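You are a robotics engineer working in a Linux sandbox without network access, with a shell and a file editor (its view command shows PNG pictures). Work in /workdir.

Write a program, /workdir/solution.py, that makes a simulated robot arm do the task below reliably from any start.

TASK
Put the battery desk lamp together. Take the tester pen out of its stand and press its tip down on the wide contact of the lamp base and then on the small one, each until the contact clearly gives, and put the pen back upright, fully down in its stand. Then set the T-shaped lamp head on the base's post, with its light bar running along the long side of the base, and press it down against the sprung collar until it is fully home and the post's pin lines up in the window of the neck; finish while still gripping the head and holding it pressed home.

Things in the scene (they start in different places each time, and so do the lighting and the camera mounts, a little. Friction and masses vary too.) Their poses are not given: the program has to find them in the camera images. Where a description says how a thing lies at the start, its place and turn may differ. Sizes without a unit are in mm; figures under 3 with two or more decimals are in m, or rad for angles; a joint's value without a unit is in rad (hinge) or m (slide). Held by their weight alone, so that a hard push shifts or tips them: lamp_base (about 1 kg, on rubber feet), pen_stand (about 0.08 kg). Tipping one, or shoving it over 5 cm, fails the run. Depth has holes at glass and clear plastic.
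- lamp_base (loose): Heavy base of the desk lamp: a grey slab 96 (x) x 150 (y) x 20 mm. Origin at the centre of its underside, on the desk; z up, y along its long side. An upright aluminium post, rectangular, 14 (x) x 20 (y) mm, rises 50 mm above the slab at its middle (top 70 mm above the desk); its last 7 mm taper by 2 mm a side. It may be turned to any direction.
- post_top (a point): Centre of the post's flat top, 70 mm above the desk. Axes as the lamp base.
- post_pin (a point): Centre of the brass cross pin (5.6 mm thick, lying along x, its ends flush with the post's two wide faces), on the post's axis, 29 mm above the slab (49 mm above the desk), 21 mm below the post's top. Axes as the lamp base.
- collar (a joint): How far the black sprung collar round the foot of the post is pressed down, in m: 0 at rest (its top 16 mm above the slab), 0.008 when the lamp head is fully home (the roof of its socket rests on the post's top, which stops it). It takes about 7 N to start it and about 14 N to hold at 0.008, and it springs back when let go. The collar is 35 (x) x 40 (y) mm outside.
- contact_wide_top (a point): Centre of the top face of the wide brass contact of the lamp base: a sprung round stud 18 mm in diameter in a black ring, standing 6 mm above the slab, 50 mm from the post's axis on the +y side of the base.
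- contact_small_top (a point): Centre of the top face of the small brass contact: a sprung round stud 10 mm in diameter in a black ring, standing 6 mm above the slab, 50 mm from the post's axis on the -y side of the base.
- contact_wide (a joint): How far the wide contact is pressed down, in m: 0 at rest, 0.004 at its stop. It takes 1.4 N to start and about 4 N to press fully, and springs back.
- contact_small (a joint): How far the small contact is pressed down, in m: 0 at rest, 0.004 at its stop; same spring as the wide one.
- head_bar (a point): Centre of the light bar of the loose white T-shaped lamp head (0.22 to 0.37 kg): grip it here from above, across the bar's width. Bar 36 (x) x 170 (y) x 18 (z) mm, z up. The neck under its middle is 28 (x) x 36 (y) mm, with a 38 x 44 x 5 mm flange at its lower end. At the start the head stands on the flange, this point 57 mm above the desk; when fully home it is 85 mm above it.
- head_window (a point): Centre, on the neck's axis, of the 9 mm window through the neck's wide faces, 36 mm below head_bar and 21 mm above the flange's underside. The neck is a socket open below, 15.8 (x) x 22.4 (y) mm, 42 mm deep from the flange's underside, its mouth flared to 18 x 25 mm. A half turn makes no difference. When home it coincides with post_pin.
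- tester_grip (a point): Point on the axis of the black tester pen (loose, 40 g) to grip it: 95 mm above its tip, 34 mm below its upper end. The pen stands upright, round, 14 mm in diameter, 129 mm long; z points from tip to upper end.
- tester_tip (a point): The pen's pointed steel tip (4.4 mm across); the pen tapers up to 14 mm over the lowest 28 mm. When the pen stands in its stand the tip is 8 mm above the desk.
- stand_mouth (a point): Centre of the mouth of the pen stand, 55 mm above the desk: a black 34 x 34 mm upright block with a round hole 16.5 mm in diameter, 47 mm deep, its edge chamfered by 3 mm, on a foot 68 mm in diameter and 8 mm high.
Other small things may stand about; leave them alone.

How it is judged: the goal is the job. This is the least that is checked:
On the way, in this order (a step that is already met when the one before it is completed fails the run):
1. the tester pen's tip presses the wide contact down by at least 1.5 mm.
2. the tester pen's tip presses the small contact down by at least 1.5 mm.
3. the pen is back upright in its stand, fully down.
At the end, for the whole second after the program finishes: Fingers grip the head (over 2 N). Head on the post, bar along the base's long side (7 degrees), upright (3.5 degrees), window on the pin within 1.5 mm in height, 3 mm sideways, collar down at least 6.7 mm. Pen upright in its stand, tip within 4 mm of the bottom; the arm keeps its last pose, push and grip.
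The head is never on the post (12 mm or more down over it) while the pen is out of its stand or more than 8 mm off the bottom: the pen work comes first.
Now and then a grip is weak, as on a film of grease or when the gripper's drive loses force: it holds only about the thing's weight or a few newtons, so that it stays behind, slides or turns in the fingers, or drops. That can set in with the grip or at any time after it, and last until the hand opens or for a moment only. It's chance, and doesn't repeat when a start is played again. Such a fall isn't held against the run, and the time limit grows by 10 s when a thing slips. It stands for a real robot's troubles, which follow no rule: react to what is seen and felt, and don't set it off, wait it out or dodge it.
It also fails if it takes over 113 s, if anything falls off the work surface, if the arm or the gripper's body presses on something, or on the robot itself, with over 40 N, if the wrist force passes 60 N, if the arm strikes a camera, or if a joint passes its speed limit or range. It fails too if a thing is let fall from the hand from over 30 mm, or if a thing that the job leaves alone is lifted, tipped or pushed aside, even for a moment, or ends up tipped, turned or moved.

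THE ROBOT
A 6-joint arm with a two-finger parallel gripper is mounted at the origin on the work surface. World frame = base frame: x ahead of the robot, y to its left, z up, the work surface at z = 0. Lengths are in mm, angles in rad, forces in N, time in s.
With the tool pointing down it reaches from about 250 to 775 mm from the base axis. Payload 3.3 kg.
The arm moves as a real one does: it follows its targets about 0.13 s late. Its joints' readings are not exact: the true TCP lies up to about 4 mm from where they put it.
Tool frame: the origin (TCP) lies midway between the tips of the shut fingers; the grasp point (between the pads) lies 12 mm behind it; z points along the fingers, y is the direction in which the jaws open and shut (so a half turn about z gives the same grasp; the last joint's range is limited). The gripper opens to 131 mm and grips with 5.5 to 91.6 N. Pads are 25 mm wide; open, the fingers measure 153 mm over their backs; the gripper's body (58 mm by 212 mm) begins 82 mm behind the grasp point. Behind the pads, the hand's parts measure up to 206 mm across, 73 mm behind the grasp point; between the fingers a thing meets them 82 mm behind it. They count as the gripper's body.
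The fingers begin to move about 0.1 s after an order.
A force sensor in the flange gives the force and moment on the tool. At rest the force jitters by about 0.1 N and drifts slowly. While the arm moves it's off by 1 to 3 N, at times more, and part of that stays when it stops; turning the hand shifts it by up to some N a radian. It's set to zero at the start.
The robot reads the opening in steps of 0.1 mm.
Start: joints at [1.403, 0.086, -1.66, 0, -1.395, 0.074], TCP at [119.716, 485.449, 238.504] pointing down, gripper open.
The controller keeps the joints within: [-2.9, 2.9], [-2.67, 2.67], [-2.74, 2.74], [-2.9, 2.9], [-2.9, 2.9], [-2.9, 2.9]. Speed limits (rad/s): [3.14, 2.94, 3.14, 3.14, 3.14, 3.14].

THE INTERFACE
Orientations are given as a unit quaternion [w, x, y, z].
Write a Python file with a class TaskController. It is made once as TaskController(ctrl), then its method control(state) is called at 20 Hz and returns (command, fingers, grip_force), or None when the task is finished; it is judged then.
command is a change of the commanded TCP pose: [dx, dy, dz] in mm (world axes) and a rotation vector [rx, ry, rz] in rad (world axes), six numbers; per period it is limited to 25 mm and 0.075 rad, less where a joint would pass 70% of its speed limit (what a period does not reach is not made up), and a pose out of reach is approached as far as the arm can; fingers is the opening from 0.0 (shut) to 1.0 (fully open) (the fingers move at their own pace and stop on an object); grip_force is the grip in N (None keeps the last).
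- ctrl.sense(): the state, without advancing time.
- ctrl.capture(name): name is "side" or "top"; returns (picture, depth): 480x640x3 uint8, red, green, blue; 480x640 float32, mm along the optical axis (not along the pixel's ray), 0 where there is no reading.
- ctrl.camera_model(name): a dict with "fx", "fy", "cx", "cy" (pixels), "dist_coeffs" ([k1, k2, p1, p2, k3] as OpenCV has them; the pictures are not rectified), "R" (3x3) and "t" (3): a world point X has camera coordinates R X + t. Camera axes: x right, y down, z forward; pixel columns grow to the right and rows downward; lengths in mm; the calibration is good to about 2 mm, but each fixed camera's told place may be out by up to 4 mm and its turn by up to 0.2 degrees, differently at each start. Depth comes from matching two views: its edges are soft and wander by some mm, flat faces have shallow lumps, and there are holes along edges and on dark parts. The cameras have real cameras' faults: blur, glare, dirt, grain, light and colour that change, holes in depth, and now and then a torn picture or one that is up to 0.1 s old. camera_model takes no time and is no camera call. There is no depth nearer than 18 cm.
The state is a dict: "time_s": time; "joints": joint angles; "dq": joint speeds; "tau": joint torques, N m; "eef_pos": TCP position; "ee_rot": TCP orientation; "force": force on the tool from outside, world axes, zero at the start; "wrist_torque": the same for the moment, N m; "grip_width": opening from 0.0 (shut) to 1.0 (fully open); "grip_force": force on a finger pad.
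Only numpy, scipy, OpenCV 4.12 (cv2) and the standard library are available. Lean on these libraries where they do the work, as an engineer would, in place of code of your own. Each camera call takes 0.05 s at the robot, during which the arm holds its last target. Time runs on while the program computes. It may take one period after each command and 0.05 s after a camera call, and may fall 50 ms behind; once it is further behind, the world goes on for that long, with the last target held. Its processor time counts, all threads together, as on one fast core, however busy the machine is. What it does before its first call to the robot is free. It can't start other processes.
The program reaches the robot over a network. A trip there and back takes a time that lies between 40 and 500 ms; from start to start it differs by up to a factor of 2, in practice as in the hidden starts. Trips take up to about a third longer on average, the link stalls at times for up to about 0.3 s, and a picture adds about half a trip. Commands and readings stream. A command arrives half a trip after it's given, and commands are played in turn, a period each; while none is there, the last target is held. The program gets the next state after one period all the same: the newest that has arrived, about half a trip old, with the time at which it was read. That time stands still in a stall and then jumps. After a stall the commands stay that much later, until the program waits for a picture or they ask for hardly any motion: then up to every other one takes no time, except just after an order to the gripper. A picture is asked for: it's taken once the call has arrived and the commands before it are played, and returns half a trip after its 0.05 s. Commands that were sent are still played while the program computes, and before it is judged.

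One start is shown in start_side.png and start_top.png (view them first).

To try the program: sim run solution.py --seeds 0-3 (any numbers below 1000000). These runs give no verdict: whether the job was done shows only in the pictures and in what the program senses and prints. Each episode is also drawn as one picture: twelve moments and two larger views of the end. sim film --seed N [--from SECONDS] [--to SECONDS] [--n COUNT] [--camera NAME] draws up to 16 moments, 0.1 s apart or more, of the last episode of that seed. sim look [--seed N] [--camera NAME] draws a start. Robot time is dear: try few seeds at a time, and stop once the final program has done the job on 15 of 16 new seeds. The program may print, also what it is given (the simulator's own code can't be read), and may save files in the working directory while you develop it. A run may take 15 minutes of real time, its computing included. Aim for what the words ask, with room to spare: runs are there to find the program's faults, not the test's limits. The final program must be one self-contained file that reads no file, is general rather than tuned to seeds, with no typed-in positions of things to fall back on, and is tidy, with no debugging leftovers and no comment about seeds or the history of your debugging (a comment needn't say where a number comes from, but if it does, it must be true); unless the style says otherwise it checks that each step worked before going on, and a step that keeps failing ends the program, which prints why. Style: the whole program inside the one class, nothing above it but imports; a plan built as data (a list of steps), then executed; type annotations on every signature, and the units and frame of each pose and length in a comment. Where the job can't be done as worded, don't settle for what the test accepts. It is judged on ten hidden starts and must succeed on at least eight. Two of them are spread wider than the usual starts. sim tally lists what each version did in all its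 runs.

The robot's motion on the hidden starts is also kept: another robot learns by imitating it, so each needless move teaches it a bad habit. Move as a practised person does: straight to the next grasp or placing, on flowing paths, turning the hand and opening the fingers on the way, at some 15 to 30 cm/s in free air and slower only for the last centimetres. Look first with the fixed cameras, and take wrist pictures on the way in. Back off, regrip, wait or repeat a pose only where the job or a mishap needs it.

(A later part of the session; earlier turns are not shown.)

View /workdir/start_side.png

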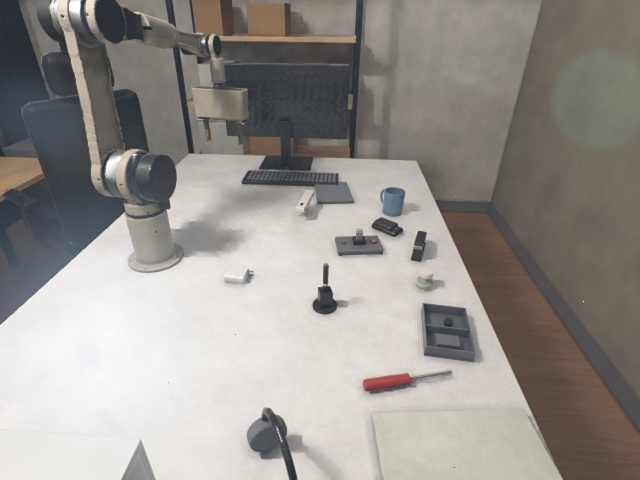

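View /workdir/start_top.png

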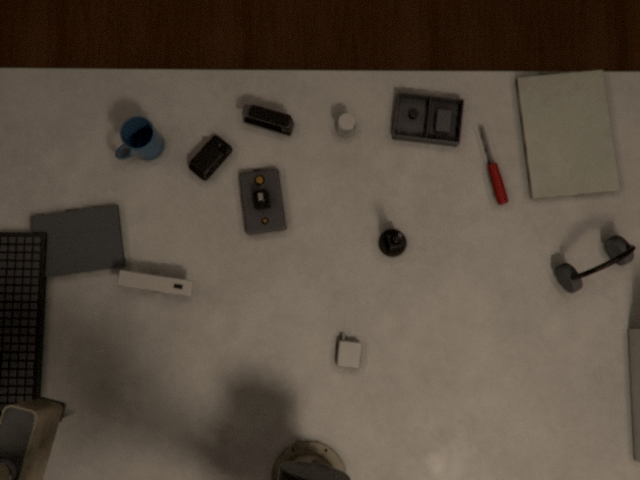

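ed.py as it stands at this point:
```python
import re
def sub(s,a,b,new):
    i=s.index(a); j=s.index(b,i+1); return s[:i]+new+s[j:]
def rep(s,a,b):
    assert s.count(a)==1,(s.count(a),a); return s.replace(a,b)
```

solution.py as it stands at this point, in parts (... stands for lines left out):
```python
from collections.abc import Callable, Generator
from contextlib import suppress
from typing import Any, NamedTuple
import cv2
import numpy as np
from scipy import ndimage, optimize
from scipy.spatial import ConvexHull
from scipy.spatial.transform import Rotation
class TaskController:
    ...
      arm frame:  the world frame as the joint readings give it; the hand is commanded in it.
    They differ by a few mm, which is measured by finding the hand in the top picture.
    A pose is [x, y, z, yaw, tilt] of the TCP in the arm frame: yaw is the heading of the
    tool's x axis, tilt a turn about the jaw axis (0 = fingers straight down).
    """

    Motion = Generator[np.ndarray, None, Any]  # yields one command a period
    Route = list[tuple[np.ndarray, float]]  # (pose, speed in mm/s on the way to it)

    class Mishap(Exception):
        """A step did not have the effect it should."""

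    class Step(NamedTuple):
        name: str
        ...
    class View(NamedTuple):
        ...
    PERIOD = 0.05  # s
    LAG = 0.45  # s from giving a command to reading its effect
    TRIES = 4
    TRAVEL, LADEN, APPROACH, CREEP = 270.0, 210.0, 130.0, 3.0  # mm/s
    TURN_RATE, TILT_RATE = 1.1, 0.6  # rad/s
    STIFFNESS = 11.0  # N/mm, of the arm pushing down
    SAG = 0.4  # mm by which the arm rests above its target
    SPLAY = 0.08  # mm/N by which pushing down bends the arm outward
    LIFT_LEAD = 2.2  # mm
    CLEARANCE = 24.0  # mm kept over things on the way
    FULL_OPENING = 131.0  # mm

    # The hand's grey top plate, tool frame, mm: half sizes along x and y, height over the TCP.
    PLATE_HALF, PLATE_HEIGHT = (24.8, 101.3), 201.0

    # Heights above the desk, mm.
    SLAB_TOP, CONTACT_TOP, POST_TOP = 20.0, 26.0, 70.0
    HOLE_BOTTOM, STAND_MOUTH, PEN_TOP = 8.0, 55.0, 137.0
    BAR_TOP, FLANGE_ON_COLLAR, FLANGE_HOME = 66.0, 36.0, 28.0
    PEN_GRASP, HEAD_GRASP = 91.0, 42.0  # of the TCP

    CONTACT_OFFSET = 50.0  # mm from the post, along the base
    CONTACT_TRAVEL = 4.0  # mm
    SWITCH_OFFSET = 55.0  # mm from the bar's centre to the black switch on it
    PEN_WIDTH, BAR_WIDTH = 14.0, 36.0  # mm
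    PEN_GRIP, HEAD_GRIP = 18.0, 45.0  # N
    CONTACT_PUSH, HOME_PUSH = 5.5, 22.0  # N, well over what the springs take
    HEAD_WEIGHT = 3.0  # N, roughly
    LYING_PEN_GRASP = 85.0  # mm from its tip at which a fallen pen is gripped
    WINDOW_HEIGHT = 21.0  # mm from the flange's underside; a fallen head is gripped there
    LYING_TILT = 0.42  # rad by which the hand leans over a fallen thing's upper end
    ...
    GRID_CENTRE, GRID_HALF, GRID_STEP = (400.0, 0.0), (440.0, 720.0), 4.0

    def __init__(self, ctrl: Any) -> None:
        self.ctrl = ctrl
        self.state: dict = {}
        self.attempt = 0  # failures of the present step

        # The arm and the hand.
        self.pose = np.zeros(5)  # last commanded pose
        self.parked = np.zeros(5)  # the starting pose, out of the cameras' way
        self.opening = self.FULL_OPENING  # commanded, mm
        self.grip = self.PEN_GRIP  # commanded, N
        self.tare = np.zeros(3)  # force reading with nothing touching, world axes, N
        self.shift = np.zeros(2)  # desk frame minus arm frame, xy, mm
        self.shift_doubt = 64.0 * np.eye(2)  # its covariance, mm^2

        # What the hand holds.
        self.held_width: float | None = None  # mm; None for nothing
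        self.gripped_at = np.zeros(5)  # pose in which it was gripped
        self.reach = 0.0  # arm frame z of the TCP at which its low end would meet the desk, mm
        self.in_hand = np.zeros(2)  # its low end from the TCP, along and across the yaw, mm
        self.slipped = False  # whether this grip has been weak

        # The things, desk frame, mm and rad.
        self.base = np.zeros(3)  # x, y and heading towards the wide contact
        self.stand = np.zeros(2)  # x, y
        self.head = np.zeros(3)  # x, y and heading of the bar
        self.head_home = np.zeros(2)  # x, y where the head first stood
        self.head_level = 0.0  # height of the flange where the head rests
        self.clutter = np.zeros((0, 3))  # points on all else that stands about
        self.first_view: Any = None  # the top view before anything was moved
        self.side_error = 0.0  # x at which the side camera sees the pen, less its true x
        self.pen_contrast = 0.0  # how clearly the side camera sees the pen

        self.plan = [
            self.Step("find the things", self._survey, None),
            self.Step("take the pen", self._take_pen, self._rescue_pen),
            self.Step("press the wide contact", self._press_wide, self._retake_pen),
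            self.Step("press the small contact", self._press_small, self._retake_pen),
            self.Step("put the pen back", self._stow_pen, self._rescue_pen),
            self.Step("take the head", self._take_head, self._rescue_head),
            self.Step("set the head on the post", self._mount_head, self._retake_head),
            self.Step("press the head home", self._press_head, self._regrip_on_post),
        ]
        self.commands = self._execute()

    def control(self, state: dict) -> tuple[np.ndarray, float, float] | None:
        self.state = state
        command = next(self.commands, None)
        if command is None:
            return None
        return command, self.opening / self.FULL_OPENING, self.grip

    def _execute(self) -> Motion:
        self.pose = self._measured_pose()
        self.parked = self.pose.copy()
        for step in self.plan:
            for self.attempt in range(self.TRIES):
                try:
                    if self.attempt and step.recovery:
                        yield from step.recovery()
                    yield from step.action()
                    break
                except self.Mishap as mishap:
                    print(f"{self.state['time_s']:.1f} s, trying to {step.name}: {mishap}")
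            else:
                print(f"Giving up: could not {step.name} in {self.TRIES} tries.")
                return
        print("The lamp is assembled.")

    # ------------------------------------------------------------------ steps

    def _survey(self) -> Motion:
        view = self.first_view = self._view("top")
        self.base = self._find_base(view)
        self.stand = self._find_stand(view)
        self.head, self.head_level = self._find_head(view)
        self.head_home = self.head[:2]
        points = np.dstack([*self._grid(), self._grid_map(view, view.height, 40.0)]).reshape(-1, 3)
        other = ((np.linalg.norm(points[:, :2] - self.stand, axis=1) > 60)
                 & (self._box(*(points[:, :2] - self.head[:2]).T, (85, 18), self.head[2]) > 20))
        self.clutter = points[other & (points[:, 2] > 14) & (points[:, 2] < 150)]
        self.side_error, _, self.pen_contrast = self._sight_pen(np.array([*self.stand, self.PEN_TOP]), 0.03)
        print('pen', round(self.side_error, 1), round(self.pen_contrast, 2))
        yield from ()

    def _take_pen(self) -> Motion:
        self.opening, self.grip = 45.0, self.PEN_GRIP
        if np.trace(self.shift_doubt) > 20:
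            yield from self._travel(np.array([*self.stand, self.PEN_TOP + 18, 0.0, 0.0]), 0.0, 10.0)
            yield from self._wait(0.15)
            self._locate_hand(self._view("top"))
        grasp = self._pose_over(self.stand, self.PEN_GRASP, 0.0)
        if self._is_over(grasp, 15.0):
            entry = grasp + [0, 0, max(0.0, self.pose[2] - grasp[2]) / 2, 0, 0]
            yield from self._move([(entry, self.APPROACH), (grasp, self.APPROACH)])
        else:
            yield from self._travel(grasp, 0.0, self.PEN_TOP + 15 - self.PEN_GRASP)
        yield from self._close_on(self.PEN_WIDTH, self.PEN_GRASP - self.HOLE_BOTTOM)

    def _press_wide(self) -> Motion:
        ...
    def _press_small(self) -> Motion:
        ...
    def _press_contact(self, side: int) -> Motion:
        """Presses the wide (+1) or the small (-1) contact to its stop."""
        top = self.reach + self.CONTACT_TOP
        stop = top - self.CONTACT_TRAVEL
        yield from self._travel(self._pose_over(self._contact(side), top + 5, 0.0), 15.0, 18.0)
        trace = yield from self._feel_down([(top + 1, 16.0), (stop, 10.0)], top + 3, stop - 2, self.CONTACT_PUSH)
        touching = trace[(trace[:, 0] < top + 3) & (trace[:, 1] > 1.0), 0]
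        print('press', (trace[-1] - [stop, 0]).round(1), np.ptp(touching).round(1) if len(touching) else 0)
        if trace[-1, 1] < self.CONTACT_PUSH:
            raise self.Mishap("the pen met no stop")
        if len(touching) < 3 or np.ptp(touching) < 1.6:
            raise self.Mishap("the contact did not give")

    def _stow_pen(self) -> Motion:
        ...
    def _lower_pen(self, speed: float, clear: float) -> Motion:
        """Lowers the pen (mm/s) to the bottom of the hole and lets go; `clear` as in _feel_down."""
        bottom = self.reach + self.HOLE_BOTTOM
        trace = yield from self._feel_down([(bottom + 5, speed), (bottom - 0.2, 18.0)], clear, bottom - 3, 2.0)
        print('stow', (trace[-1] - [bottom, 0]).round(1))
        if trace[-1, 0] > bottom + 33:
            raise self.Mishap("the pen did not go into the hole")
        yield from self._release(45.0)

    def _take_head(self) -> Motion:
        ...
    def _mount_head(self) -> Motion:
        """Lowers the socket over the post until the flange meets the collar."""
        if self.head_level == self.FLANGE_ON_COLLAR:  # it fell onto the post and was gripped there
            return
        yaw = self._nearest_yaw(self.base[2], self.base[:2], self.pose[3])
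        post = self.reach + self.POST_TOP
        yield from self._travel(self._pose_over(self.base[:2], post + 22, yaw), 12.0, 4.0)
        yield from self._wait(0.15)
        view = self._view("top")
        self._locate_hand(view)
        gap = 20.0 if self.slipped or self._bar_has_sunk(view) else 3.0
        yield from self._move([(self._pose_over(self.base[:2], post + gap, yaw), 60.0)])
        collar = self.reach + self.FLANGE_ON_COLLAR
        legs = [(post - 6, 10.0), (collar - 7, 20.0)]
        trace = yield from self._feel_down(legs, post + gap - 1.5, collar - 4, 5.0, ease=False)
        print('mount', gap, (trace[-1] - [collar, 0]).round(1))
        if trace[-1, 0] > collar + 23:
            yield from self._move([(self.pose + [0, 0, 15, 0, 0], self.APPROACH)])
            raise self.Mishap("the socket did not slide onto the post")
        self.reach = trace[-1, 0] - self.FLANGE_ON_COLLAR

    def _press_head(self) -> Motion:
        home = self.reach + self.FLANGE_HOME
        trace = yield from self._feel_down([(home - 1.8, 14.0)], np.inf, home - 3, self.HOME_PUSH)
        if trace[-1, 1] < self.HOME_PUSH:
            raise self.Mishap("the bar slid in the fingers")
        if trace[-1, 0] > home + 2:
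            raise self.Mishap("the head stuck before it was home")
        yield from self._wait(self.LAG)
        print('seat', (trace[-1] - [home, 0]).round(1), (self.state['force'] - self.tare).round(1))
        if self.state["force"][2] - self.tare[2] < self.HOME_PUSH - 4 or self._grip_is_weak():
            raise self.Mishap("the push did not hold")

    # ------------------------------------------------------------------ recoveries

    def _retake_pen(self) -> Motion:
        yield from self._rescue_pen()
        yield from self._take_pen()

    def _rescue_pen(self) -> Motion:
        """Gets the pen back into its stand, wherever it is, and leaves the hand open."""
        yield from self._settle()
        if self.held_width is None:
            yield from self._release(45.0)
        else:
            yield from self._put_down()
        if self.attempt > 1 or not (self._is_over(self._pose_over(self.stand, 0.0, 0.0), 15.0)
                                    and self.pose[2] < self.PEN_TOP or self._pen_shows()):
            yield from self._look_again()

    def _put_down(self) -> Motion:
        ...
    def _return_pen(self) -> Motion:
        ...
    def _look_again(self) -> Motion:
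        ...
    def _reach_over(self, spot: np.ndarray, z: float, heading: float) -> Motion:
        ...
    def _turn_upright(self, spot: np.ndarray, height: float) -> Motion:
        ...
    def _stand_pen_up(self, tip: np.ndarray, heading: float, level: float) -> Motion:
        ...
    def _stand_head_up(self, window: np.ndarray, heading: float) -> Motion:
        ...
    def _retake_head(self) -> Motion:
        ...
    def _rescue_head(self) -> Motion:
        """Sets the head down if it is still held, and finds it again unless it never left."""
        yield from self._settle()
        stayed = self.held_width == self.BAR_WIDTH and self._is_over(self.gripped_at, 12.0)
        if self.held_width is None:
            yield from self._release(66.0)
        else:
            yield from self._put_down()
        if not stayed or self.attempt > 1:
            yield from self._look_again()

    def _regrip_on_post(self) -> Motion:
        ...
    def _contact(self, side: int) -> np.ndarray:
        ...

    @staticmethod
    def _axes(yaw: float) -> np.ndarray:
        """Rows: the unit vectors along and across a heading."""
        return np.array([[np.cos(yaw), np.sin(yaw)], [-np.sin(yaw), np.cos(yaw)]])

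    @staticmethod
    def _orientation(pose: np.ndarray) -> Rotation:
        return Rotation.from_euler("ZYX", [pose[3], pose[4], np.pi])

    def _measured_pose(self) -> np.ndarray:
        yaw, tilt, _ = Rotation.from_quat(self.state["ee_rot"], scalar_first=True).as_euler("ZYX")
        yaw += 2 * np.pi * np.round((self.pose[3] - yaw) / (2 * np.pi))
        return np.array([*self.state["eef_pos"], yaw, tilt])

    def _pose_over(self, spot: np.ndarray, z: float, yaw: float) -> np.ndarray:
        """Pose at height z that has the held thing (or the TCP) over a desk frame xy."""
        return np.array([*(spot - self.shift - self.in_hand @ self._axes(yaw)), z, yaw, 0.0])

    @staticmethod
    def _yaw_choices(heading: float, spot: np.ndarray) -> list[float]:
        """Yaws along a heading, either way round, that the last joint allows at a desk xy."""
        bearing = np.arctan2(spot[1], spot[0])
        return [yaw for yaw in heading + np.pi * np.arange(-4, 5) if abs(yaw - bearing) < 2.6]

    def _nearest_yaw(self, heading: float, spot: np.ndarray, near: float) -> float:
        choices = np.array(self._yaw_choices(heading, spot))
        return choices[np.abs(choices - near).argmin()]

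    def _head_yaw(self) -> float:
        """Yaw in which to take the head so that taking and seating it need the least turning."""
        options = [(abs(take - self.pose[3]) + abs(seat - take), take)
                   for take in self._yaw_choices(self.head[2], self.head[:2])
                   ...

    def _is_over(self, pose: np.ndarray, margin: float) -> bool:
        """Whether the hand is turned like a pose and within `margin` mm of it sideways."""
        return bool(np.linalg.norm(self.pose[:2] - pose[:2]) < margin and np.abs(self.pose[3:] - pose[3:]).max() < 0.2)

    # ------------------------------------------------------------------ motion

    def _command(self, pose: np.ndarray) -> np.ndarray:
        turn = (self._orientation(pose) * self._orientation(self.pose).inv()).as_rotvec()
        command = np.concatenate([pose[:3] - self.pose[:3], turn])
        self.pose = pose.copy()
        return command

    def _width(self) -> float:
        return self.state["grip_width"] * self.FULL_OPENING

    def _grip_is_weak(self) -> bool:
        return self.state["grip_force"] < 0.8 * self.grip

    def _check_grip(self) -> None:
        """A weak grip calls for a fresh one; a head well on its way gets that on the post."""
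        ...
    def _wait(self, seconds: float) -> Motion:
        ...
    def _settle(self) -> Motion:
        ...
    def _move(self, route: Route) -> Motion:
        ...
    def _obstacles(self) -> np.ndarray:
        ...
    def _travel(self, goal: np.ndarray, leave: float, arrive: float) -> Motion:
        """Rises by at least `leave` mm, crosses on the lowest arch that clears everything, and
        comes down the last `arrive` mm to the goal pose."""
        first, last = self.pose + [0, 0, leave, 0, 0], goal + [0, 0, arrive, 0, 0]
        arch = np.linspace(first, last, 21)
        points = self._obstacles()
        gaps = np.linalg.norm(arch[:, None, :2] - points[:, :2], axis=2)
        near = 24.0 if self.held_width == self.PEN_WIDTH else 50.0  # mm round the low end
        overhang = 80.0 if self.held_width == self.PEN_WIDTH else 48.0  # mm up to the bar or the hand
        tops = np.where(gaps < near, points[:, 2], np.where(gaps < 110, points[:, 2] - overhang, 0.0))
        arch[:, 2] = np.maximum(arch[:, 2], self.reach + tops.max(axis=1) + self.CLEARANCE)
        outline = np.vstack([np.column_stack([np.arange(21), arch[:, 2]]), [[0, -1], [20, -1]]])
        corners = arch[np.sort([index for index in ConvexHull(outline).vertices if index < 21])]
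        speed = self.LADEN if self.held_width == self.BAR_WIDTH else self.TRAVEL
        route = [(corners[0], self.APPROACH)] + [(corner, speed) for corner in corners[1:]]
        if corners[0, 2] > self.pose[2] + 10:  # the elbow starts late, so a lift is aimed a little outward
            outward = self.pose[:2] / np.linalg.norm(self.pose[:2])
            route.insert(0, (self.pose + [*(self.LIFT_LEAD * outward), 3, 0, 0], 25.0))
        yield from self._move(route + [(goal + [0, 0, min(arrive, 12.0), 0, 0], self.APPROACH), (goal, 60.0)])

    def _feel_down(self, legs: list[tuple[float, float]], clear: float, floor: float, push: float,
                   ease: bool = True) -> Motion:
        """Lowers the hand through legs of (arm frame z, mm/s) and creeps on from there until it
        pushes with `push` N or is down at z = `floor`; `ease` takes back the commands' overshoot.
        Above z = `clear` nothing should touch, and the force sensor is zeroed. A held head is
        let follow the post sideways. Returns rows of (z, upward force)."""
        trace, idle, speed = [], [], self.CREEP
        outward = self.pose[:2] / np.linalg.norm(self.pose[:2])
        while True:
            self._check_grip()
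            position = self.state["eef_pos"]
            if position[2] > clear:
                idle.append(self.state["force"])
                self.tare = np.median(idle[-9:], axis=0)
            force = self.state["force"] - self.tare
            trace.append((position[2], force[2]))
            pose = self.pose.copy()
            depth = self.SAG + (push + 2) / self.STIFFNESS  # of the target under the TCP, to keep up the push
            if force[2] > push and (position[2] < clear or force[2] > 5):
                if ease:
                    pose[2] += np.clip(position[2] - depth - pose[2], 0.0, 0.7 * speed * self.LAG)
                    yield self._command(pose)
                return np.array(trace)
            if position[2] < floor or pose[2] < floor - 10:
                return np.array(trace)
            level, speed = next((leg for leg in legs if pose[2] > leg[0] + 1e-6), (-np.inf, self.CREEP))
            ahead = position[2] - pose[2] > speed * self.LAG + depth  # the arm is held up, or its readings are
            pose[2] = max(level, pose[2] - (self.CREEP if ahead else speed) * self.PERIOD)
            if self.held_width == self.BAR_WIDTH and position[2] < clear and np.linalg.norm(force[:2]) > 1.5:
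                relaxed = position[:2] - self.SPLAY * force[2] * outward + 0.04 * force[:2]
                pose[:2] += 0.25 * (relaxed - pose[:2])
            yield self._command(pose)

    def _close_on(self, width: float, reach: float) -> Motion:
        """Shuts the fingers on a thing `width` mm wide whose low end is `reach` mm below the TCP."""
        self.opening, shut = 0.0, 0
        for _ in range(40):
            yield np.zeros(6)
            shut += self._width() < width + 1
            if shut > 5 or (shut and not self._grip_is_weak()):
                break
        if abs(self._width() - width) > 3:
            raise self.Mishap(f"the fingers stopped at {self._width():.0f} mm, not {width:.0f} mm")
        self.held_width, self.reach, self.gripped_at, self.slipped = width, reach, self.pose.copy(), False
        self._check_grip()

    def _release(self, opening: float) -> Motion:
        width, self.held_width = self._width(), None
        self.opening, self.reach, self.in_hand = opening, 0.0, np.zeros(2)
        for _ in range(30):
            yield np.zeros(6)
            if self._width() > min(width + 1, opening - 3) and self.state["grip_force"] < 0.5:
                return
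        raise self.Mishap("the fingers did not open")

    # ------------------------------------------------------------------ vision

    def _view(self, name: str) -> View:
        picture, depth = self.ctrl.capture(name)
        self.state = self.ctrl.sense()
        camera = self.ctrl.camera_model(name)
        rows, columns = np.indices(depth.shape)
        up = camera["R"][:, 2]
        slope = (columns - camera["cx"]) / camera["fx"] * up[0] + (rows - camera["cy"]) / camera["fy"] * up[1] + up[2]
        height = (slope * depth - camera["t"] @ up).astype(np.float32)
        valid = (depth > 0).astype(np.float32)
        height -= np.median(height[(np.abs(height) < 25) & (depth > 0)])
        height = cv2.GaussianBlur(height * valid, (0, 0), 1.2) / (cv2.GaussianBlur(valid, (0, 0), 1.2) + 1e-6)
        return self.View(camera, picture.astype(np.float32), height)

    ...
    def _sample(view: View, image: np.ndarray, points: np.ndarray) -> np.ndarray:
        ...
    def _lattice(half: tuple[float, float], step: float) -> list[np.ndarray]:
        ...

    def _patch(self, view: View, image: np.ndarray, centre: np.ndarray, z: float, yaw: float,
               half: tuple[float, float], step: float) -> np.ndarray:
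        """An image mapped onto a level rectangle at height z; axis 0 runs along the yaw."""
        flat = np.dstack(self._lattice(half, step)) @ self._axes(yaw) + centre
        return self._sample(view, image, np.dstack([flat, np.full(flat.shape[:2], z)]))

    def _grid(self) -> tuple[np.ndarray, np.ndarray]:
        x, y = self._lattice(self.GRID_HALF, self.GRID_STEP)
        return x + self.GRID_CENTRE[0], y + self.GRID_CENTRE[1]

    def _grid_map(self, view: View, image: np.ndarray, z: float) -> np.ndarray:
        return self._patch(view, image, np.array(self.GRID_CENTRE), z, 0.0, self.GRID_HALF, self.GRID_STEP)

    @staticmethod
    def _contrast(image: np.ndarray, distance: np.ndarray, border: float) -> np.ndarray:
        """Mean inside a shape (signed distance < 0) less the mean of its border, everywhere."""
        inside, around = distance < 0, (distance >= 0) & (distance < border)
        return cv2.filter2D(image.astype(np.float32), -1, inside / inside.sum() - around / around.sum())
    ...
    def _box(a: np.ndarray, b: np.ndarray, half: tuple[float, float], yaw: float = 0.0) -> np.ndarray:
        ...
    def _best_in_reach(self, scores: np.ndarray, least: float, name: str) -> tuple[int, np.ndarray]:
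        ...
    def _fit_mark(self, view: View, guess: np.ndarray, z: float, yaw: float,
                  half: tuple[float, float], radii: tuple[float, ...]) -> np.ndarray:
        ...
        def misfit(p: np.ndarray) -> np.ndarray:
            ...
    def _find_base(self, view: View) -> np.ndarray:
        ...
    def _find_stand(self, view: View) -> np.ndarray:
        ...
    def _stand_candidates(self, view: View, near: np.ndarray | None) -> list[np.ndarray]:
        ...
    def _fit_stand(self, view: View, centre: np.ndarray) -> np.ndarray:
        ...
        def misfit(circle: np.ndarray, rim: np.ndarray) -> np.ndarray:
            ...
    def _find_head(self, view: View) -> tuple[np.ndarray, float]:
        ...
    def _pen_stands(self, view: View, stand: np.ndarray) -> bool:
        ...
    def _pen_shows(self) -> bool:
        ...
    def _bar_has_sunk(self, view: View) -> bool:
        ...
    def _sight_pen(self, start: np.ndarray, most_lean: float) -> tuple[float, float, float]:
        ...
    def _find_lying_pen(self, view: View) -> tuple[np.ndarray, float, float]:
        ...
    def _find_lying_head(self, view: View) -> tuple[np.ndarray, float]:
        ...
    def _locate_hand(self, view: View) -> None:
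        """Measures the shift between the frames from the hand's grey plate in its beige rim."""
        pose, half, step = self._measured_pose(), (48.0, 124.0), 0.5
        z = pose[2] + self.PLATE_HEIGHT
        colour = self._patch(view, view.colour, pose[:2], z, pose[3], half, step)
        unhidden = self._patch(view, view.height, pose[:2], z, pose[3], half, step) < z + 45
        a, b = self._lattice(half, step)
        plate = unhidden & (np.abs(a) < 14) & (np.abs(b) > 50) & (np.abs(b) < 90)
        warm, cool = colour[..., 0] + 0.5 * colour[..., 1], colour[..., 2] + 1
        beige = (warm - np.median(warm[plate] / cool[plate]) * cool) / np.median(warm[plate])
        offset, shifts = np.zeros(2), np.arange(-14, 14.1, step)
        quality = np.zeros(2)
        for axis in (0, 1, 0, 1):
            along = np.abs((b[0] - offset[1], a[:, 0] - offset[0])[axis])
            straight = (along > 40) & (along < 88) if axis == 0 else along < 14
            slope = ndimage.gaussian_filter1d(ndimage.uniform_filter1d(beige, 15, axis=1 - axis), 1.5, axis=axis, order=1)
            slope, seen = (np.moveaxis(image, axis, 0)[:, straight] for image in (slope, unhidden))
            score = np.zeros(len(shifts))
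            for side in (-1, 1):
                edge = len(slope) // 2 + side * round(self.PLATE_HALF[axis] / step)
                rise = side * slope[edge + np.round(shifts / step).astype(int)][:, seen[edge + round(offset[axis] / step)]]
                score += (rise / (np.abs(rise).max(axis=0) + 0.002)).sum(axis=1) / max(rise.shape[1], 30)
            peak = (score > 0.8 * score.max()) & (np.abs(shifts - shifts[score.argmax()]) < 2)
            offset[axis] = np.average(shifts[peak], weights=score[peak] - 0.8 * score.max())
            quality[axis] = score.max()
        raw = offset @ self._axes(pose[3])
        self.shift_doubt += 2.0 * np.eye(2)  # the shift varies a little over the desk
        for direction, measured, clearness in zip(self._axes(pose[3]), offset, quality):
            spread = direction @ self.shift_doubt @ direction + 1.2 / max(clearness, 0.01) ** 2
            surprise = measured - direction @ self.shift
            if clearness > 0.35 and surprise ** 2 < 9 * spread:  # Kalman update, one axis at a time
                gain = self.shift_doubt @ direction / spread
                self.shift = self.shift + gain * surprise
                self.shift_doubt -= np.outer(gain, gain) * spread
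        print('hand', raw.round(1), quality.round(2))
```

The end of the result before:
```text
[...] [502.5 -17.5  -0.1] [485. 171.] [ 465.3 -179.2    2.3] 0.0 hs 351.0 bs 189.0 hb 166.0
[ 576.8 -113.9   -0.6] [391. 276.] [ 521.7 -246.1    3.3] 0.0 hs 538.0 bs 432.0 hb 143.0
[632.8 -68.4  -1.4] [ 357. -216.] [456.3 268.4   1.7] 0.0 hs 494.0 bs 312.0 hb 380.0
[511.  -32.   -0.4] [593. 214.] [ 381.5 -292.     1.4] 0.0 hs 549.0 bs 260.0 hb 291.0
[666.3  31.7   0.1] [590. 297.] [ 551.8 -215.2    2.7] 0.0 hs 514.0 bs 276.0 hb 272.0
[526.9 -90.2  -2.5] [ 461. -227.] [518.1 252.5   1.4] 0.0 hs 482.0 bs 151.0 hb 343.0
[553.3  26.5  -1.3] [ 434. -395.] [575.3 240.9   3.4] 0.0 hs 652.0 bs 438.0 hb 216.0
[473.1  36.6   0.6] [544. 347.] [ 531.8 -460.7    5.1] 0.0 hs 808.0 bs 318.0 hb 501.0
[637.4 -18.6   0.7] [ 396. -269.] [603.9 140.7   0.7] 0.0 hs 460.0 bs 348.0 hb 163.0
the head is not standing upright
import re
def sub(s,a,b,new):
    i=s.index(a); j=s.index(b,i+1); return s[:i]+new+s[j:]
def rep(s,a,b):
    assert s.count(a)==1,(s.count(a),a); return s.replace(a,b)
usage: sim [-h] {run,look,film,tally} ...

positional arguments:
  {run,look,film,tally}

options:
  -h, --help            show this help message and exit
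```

```bash
cd /workdir && cp solution.py v_debug.py && cat > p9.py <<'E'
from ed import *
s=open('solution.py').read()
s=''.join(l for l in s.splitlines(True) if "print('" not in l and not l.strip().startswith('raw = offset'))
s=rep(s,"    LIFT_LEAD = 2.2  # mm\n","    LIFT_LEAD = 2.2  # mm by which the start of a lift is aimed outward, so that it goes straight up\n")
s=rep(s,"    # Heights above the desk, mm.\n","    # Heights above the desk, desk frame, mm.\n")
s=rep(s,"    PEN_GRASP, HEAD_GRASP = 91.0, 42.0  # of the TCP\n","    PEN_GRASP, HEAD_GRASP = 91.0, 42.0  # of the TCP when it grips them, arm frame\n")
s=rep(s,"        # The arm and the hand.\n","        # The arm and the hand; poses in the arm frame, mm and rad.\n")
s=rep(s,"self.gripped_at = np.zeros(5)  # pose in which it was gripped","self.gripped_at = np.zeros(5)  # pose in which it was gripped, arm frame, mm and rad")
s=rep(s,'''    def _execute(self) -> Motion:
''','''    def _execute(self) -> Motion:
        """Runs the plan. Each step checks its own result and raises a Mishap if that is wrong."""
''')
s=rep(s,'''    def _survey(self) -> Motion:
''','''    def _survey(self) -> Motion:
        """Locates the things (desk frame, mm) with the fixed cameras; the arm stays where it is."""
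''')
s=rep(s,'''        self.head_home = self.head[:2]
''','''        if self.head_level:
            raise self.Mishap("the head does not seem to stand on the desk")
        self.head_home = self.head[:2]
''')
s=rep(s,'''    def _take_pen(self) -> Motion:
        self.opening, self.grip = 45.0, self.PEN_GRIP
        if np.trace(self.shift_doubt) > 20:
''','''    def _take_pen(self) -> Motion:
        self.opening, self.grip = 45.0, self.PEN_GRIP
        if np.trace(self.shift_doubt) > 20:  # mm^2: the shift between the frames is not known yet
''')
s=rep(s,'''        top = self.reach + self.CONTACT_TOP
''','''        top = self.reach + self.CONTACT_TOP  # arm frame z of the TCP, mm
''')
s=rep(s,'''        bottom = self.reach + self.HOLE_BOTTOM
''','''        bottom = self.reach + self.HOLE_BOTTOM  # arm frame z of the TCP, mm
''')
s=rep(s,"        if trace[-1, 0] > bottom + 33:\n","        if trace[-1, 0] > bottom + 30:  # a pen that slid down in the fingers arrives early\n")
s=rep(s,"        post = self.reach + self.POST_TOP\n","        post = self.reach + self.POST_TOP  # arm frame z of the TCP, mm\n")
s=rep(s,"self._bar_has_sunk(view) else 3.0\n","self._bar_has_sunk(view) else 3.0  # mm over the post\n")
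s=rep(s,"        collar = self.reach + self.FLANGE_ON_COLLAR\n","        collar = self.reach + self.FLANGE_ON_COLLAR  # arm frame z of the TCP, mm\n")
s=rep(s,'''    def _press_head(self) -> Motion:
        home = self.reach + self.FLANGE_HOME
''','''    def _press_head(self) -> Motion:
        """Presses the collar down until the socket's roof meets the post, and keeps the push."""
        home = self.reach + self.FLANGE_HOME  # arm frame z of the TCP, mm
''')
s=sub(s,"        if self.attempt > 1 or not (self._is_over(","            yield from self._look_again()",
'''        at_pen = self._is_over(self._pose_over(self.stand, 0.0, 0.0), 15.0) and self.pose[2] < self.PEN_TOP
        if self.attempt > 1 or not (at_pen or self._pen_shows()):
''')
s=rep(s,'''    def _orientation(pose: np.ndarray) -> Rotation:
''','''    def _orientation(pose: np.ndarray) -> Rotation:
        """The rotation from the tool frame to the arm frame."""
''')
s=rep(s,'''    def _measured_pose(self) -> np.ndarray:
''','''    def _measured_pose(self) -> np.ndarray:
        """The pose by the joint readings: arm frame, mm and rad."""
''')
s=rep(s,'''near: float) -> float:
        choices''','''near: float) -> float:
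        """Of the yaws (rad) along a heading at a desk frame xy, the one closest to `near`."""
        choices''')
s=rep(s,'''    def _command(self, pose: np.ndarray) -> np.ndarray:
''','''    def _command(self, pose: np.ndarray) -> np.ndarray:
        """The command (mm and rad, world axes) that makes an arm frame pose the target."""
''')
s=rep(s,'''    def _width(self) -> float:
''','''    def _width(self) -> float:
        """The measured opening, mm."""
''')
s=rep(s,'''    def _release(self, opening: float) -> Motion:
''','''    def _release(self, opening: float) -> Motion:
        """Opens the fingers to `opening` mm and waits until they have let go."""
''')
s=rep(s,'''    def _view(self, name: str) -> View:
''','''    def _view(self, name: str) -> View:
        """Takes a picture and turns its depth into heights, with small holes filled."""
''')
s=rep(s,'''    def _grid(self) -> tuple[np.ndarray, np.ndarray]:
''','''    def _grid(self) -> tuple[np.ndarray, np.ndarray]:
        """Desk frame x and y (mm) of the search grid."""
''')
s=rep(s,'''z: float) -> np.ndarray:
        return self._patch''','''z: float) -> np.ndarray:
        """An image mapped onto the search grid at height z (mm)."""
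        return self._patch''')
s=rep(s,'''        """An image mapped onto a level rectangle at height z; axis 0 runs along the yaw."""''','''        """An image mapped onto a level rectangle (desk frame, mm) at height z; axis 0 runs along the yaw."""''')
s=rep(s,"comes down the last `arrive` mm to the goal pose.","comes down the last `arrive` mm to the goal pose (arm frame).")
s=rep(s,'''        """Pose at height z that has''','''        """Arm frame pose at height z (mm) that has''')
s=rep(s,"Route = list[tuple[np.ndarray, float]]  # (pose, speed","Route = list[tuple[np.ndarray, float]]  # (arm frame pose, speed")
s=rep(s,"  # the arm is held up, or its readings are\n","  # the arm or its readings lag behind\n")
open('solution.py','w').write(s)
E
python3 p9.py && grep -n "print" solution.py; awk 'length>120{print FILENAME": "FNR" "length}' solution.py; python3 - <<'E'
import ast
t=ast.parse(open('/workdir/solution.py').read())
print([type(n).__name__ for n in t.body])
for n in ast.walk(t):
    if isinstance(n,ast.FunctionDef):
        if n.returns is None or any(a.annotation is None for a in n.args.args if a.arg!='self'): print('missing',n.name)
src=open('/workdir/solution.py').read()
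import re
for name in set(re.findall(r'def (_\w+)',src))|set(re.findall(r'\b[A-Z][A-Z_]{2,}\b',src)):
    if len(re.findall(r'\b'+name+r'\b',src))<2: print('once',name)
E
sim run solution.py --seeds 100-103
```

```text
137:                    print(f"{self.state['time_s']:.1f} s, trying to {step.name}: {mishap}")
139:                print(f"Giving up: could not {step.name} in {self.TRIES} tries.")
141:        print("The lamp is assembled.")
311:            print("Something hides the base; its last known place is kept.")
solution.py: 867 122
solution.py: 872 123
['ImportFrom', 'ImportFrom', 'ImportFrom', 'Import', 'Import', 'ImportFrom', 'ImportFrom', 'ImportFrom', 'ClassDef']
once RGB
once BORDER_REPLICATE
once INTER_CUBIC
once __init__
once TM_CCOEFF_NORMED
seed 100: ran (30.77 s, 1.02 s of it while the program computed)
  peaks (forces smoothed over 0.04 s; joint_speed as a share of its limit): {'wrist_N': 27.75, 'joint_speed': 0.29}
  printed:
    The lamp is assembled.
seed 101: ran (51.36 s, 1.84 s of it while the program computed)
  peaks (forces smoothed over 0.04 s; joint_speed as a share of its limit): {'wrist_N': 30.08, 'joint_speed': 0.21}
  printed:
    6.7 s, trying to press the wide contact: the grip went weak
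    13.4 s, trying to press the wide contact: the grip went weak
    The lamp is assembled.
seed 102: ran (28.08 s, 0.52 s of it while the program computed)
  peaks (forces smoothed over 0.04 s; joint_speed as a share of its limit): {'wrist_N': 26.67, 'joint_speed': 0.2}
  printed:
    The lamp is assembled.
seed 103: ran (34.63 s, 0.92 s of it while the program computed)
  peaks (forces smoothed over 0.04 s; joint_speed as a share of its limit): {'wrist_N': 31.66, 'joint_speed': 0.3}
  printed:
    The lamp is assembled.
seed 100 drawn, picture: /workdir/pics/film_56_100.png
seed 101 drawn, picture: /workdir/pics/film_56_101.png
seed 102 drawn, picture: /workdir/pics/film_56_102.png
seed 103 drawn, picture: /workdir/pics/film_56_103.png
4 run
```

View /workdir/pics/film_56_101.png

View /workdir/pics/film_56_100.png

View /workdir/pics/film_56_102.png

View /workdir/pics/film_56_103.png

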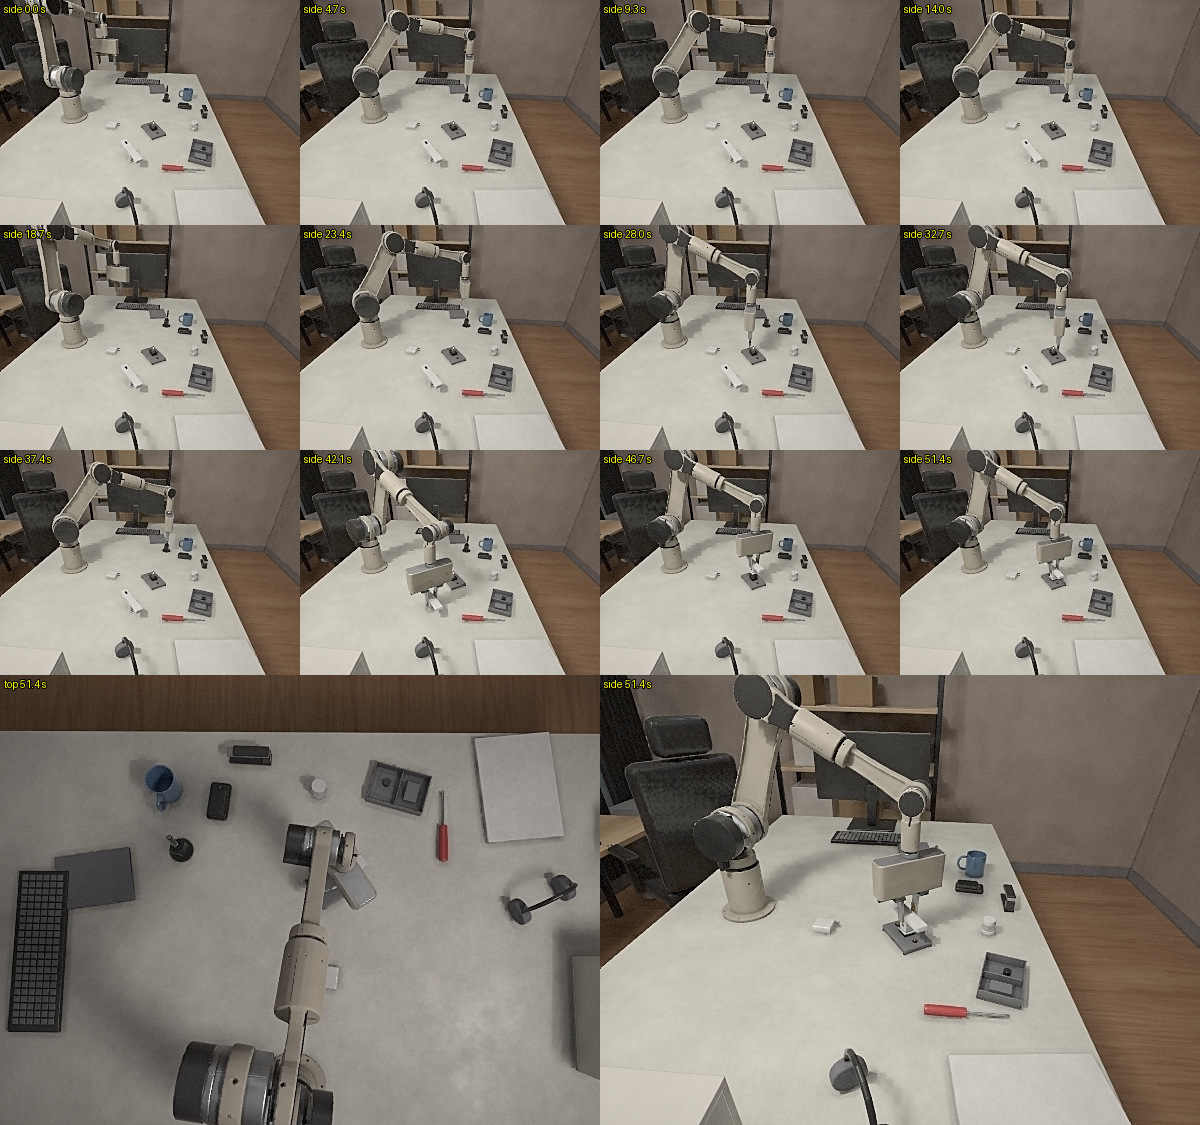

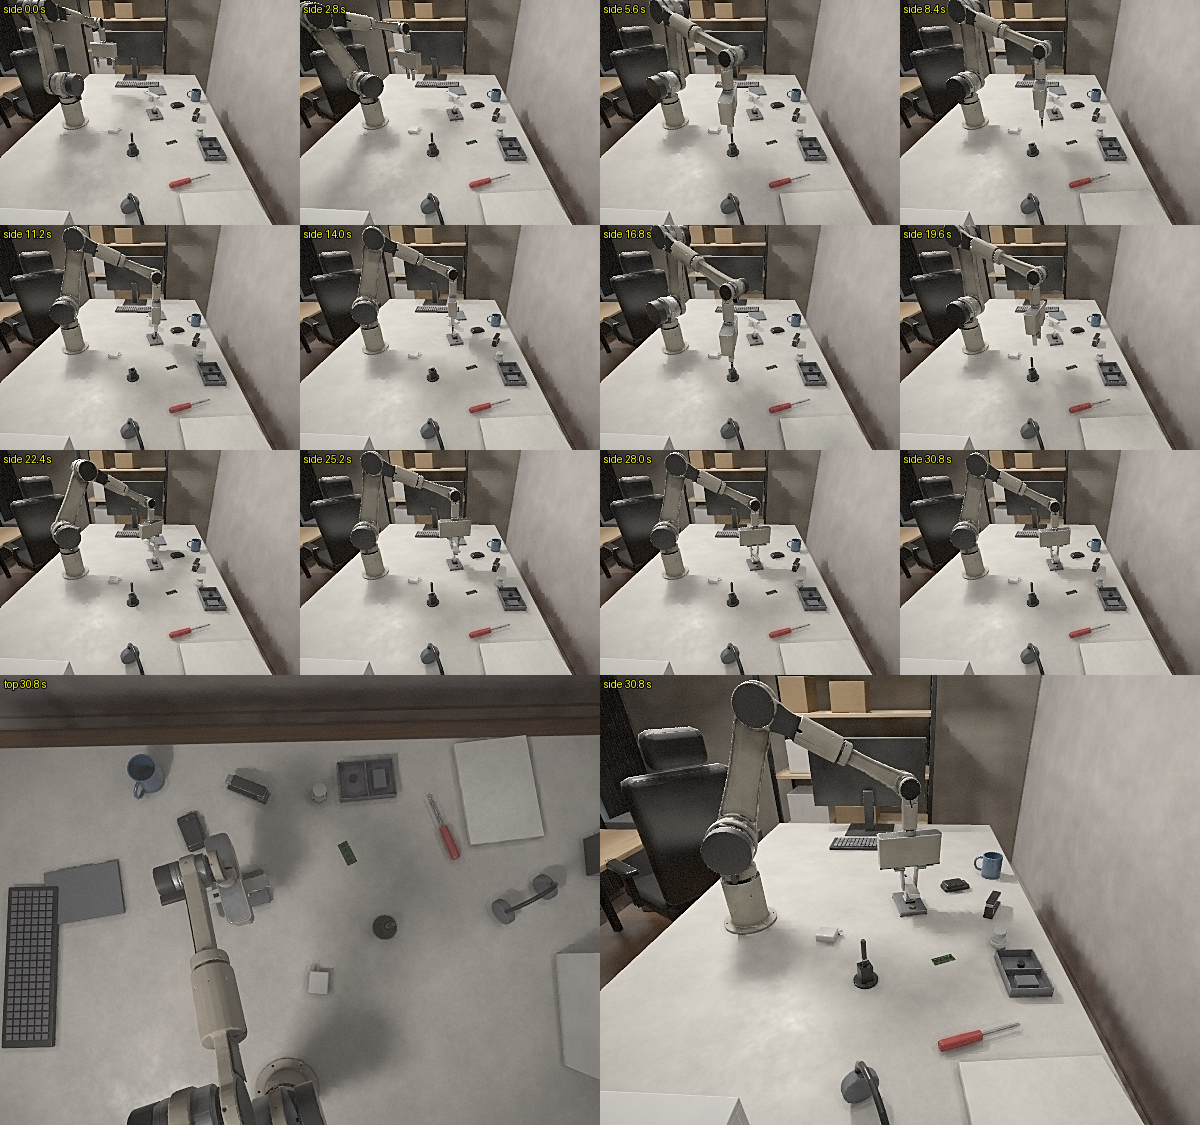

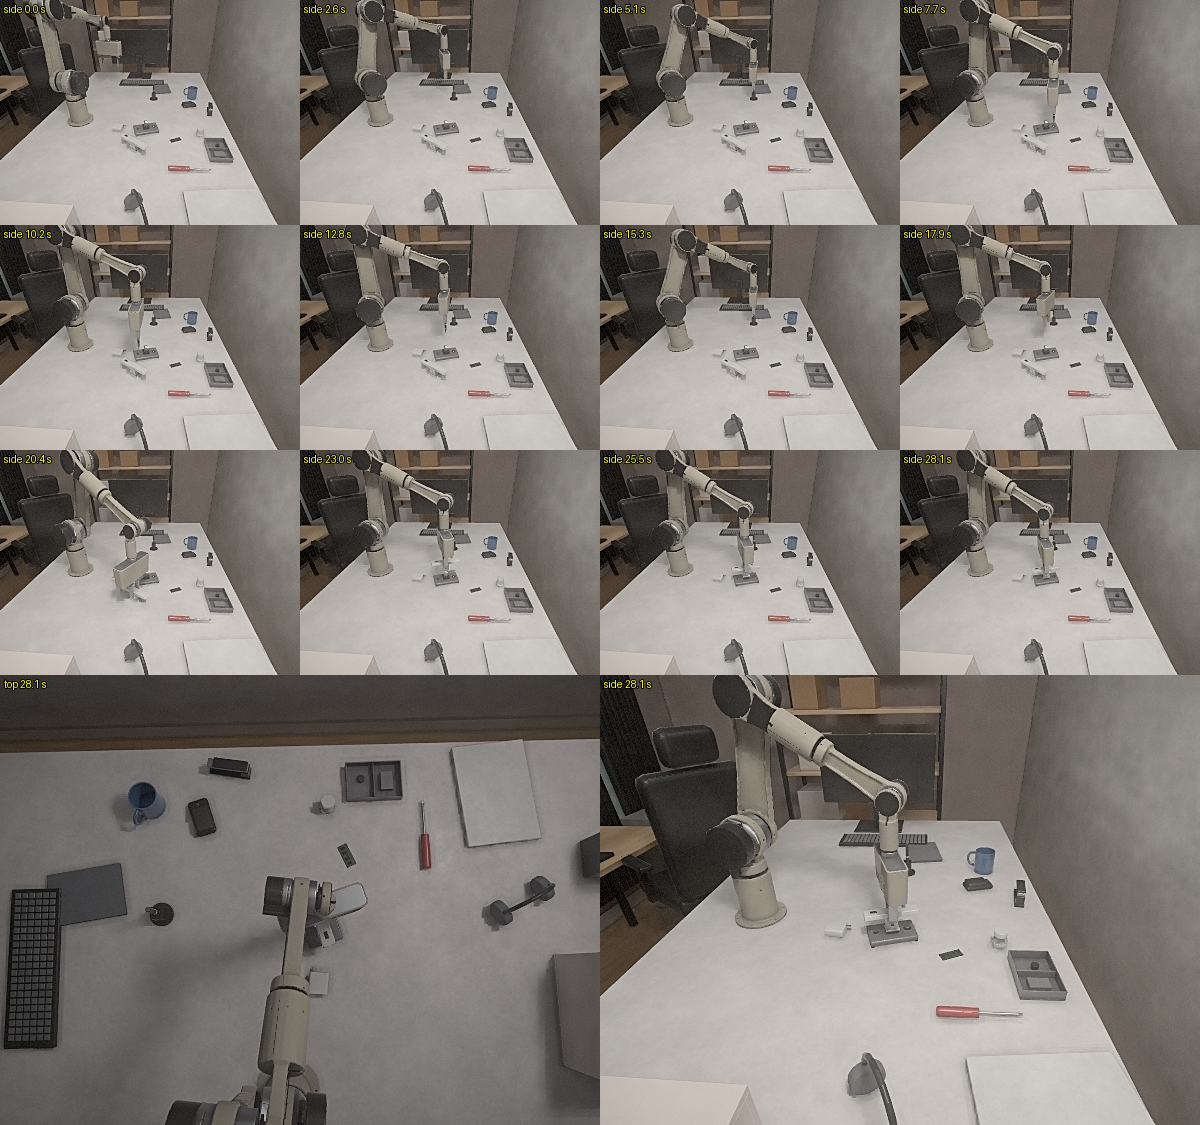

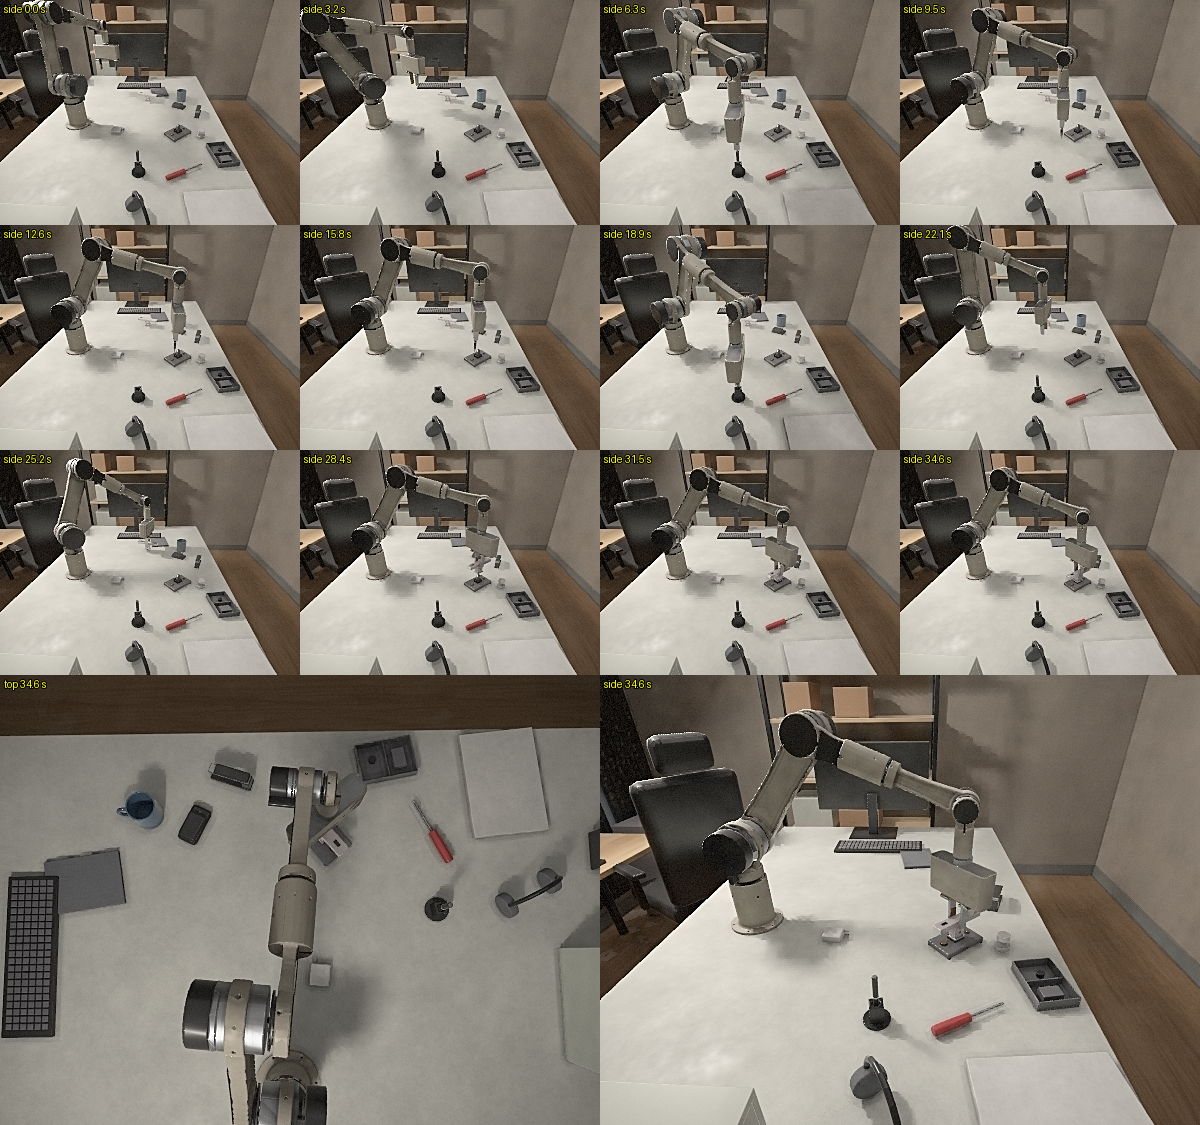

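```bash
cd /workdir && cat > p10.py <<'E'
from ed import *
s=open('solution.py').read()
s=rep(s,"    CLEARANCE = 24.0  # mm kept over things on the way\n","    CLEARANCE = 24.0  # mm kept over things on the way\n    INNER_RADIUS = 300.0  # mm kept from the arm's base axis on the way\n")
s=rep(s,'''        arch = np.linspace(first, last, 21)
''','''        arch = np.linspace(first, last, 21)
        radii = np.linalg.norm(arch[:, :2], axis=1)
        arch[:, :2] *= np.maximum(1.0, min(self.INNER_RADIUS, radii[0], radii[-1]) / radii)[:, None]
''')
s=sub(s,"        corners = arch[np.sort(","            outward = self.pose[:2]",
'''        corners = np.sort([index for index in ConvexHull(outline).vertices if index < 21])
        arch[:, 2] = np.interp(np.arange(21), corners, arch[corners, 2])
        speed = self.LADEN if self.held_width == self.BAR_WIDTH else self.TRAVEL
        route = [(arch[0], self.APPROACH)] + [(pose, speed) for pose in arch[1:]]
        if arch[0, 2] > self.pose[2] + 10:  # the elbow starts late, so a lift is aimed a little outward
''')
s=rep(s,"        if self.attempt > 1 or not (at_pen or self._pen_shows()):\n","        if self._places_in_doubt() or not (at_pen or self._pen_shows()):\n")
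s=rep(s,"        if not stayed or self.attempt > 1:\n","        if self._places_in_doubt() or not stayed:\n")
s=rep(s,'''    def _retake_pen(self) -> Motion:
''','''    def _places_in_doubt(self) -> bool:
        """Whether a step has failed again, and not through a weak grip."""
        return self.attempt > 1 and not self.slipped

    def _retake_pen(self) -> Motion:
''')
s=rep(s,"        self.opening, shut = 0.0, 0\n","        self.opening, self.slipped, shut = 0.0, False, 0\n")
s=rep(s,"self.held_width, self.reach, self.gripped_at, self.slipped = width, reach, self.pose.copy(), False","self.held_width, self.reach, self.gripped_at = width, reach, self.pose.copy()")
s=rep(s,'''            slope = ndimage.gaussian_filter1d(ndimage.uniform_filter1d(beige, 15, axis=1 - axis), 1.5, axis=axis, order=1)
''','''            smoothed = ndimage.uniform_filter1d(beige, 15, axis=1 - axis)
            slope = ndimage.gaussian_filter1d(smoothed, 1.5, axis=axis, order=1)
''')
s=rep(s,'''                rise = side * slope[edge + np.round(shifts / step).astype(int)][:, seen[edge + round(offset[axis] / step)]]
''','''                in_view = seen[edge + round(offset[axis] / step)]
                rise = side * slope[edge + np.round(shifts / step).astype(int)][:, in_view]
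''')
open('solution.py','w').write(s)
E
python3 p10.py && cat > t17.py <<'E'
import numpy as np, v_debug, solution
for goal in ([500,200,155,0,0],[300,-400,155,0,0],[119.7,485.4,100,0,0]):
  for M in (v_debug,solution):
    t=M.TaskController(None); t.pose=np.array([119.7,485.4,238.5,-.24,0]); t.base=np.array([550,0,0.]); t.stand=np.array(goal[:2],float); t.head=np.array([450,300,0.])
    P=[];C=[]
    for c in t._travel(np.array(goal,float),0,10): P.append(t.pose); C.append(c)
    P=np.array(P);C=np.array(C); print(M.__name__,len(P),np.hypot(*P[:,:2].T).min().round(),P[-1].round(2),np.linalg.norm(C[:,:3],axis=1).max().round(1),np.abs(np.diff(C[:,:3],axis=0)).max().round(1))
E
python3 t17.py && sim run solution.py --seeds 200-203
```

```text
v_debug 46 460.0 [500. 200. 155.   0.   0.] 13.5 2.3
solution 46 460.0 [500. 200. 155.   0.   0.] 13.5 2.3
v_debug 78 214.0 [ 300. -400.  155.    0.    0.] 13.5 2.8
solution 81 298.0 [ 300. -400.  155.    0.    0.] 13.5 2.8
v_debug 24 500.0 [119.7 485.4 100.    0.    0. ] 12.8 2.9
solution 24 500.0 [119.7 485.4 100.    0.    0. ] 12.8 2.9
seed 200: ran (35.25 s, 0.48 s of it while the program computed)
  peaks (forces smoothed over 0.04 s; joint_speed as a share of its limit): {'wrist_N': 29.5, 'joint_speed': 0.37}
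  printed:
    6.9 s, trying to press the wide contact: the grip went weak
    The lamp is assembled.
seed 201: ran (29.69 s, 0.6 s of it while the program computed)
  peaks (forces smoothed over 0.04 s; joint_speed as a share of its limit): {'wrist_N': 27.33, 'joint_speed': 0.42}
  printed:
    The lamp is assembled.
seed 202: ran (39.7 s, 0.51 s of it while the program computed)
  peaks (forces smoothed over 0.04 s; joint_speed as a share of its limit): {'wrist_N': 32.51, 'joint_speed': 0.23}
  printed:
    6.6 s, trying to press the wide contact: the grip went weak
    The lamp is assembled.
seed 203: ran (37.73 s, 1.26 s of it while the program computed)
  peaks (forces smoothed over 0.04 s; joint_speed as a share of its limit): {'wrist_N': 29.14, 'joint_speed': 0.39}
  printed:
    31.8 s, trying to press the head home: the push did not hold
    The lamp is assembled.
seed 200 drawn, picture: /workdir/pics/film_60_200.png
seed 201 drawn, picture: /workdir/pics/film_60_201.png
seed 202 drawn, picture: /workdir/pics/film_60_202.png
seed 203 drawn, picture: /workdir/pics/film_60_203.png
4 run
```

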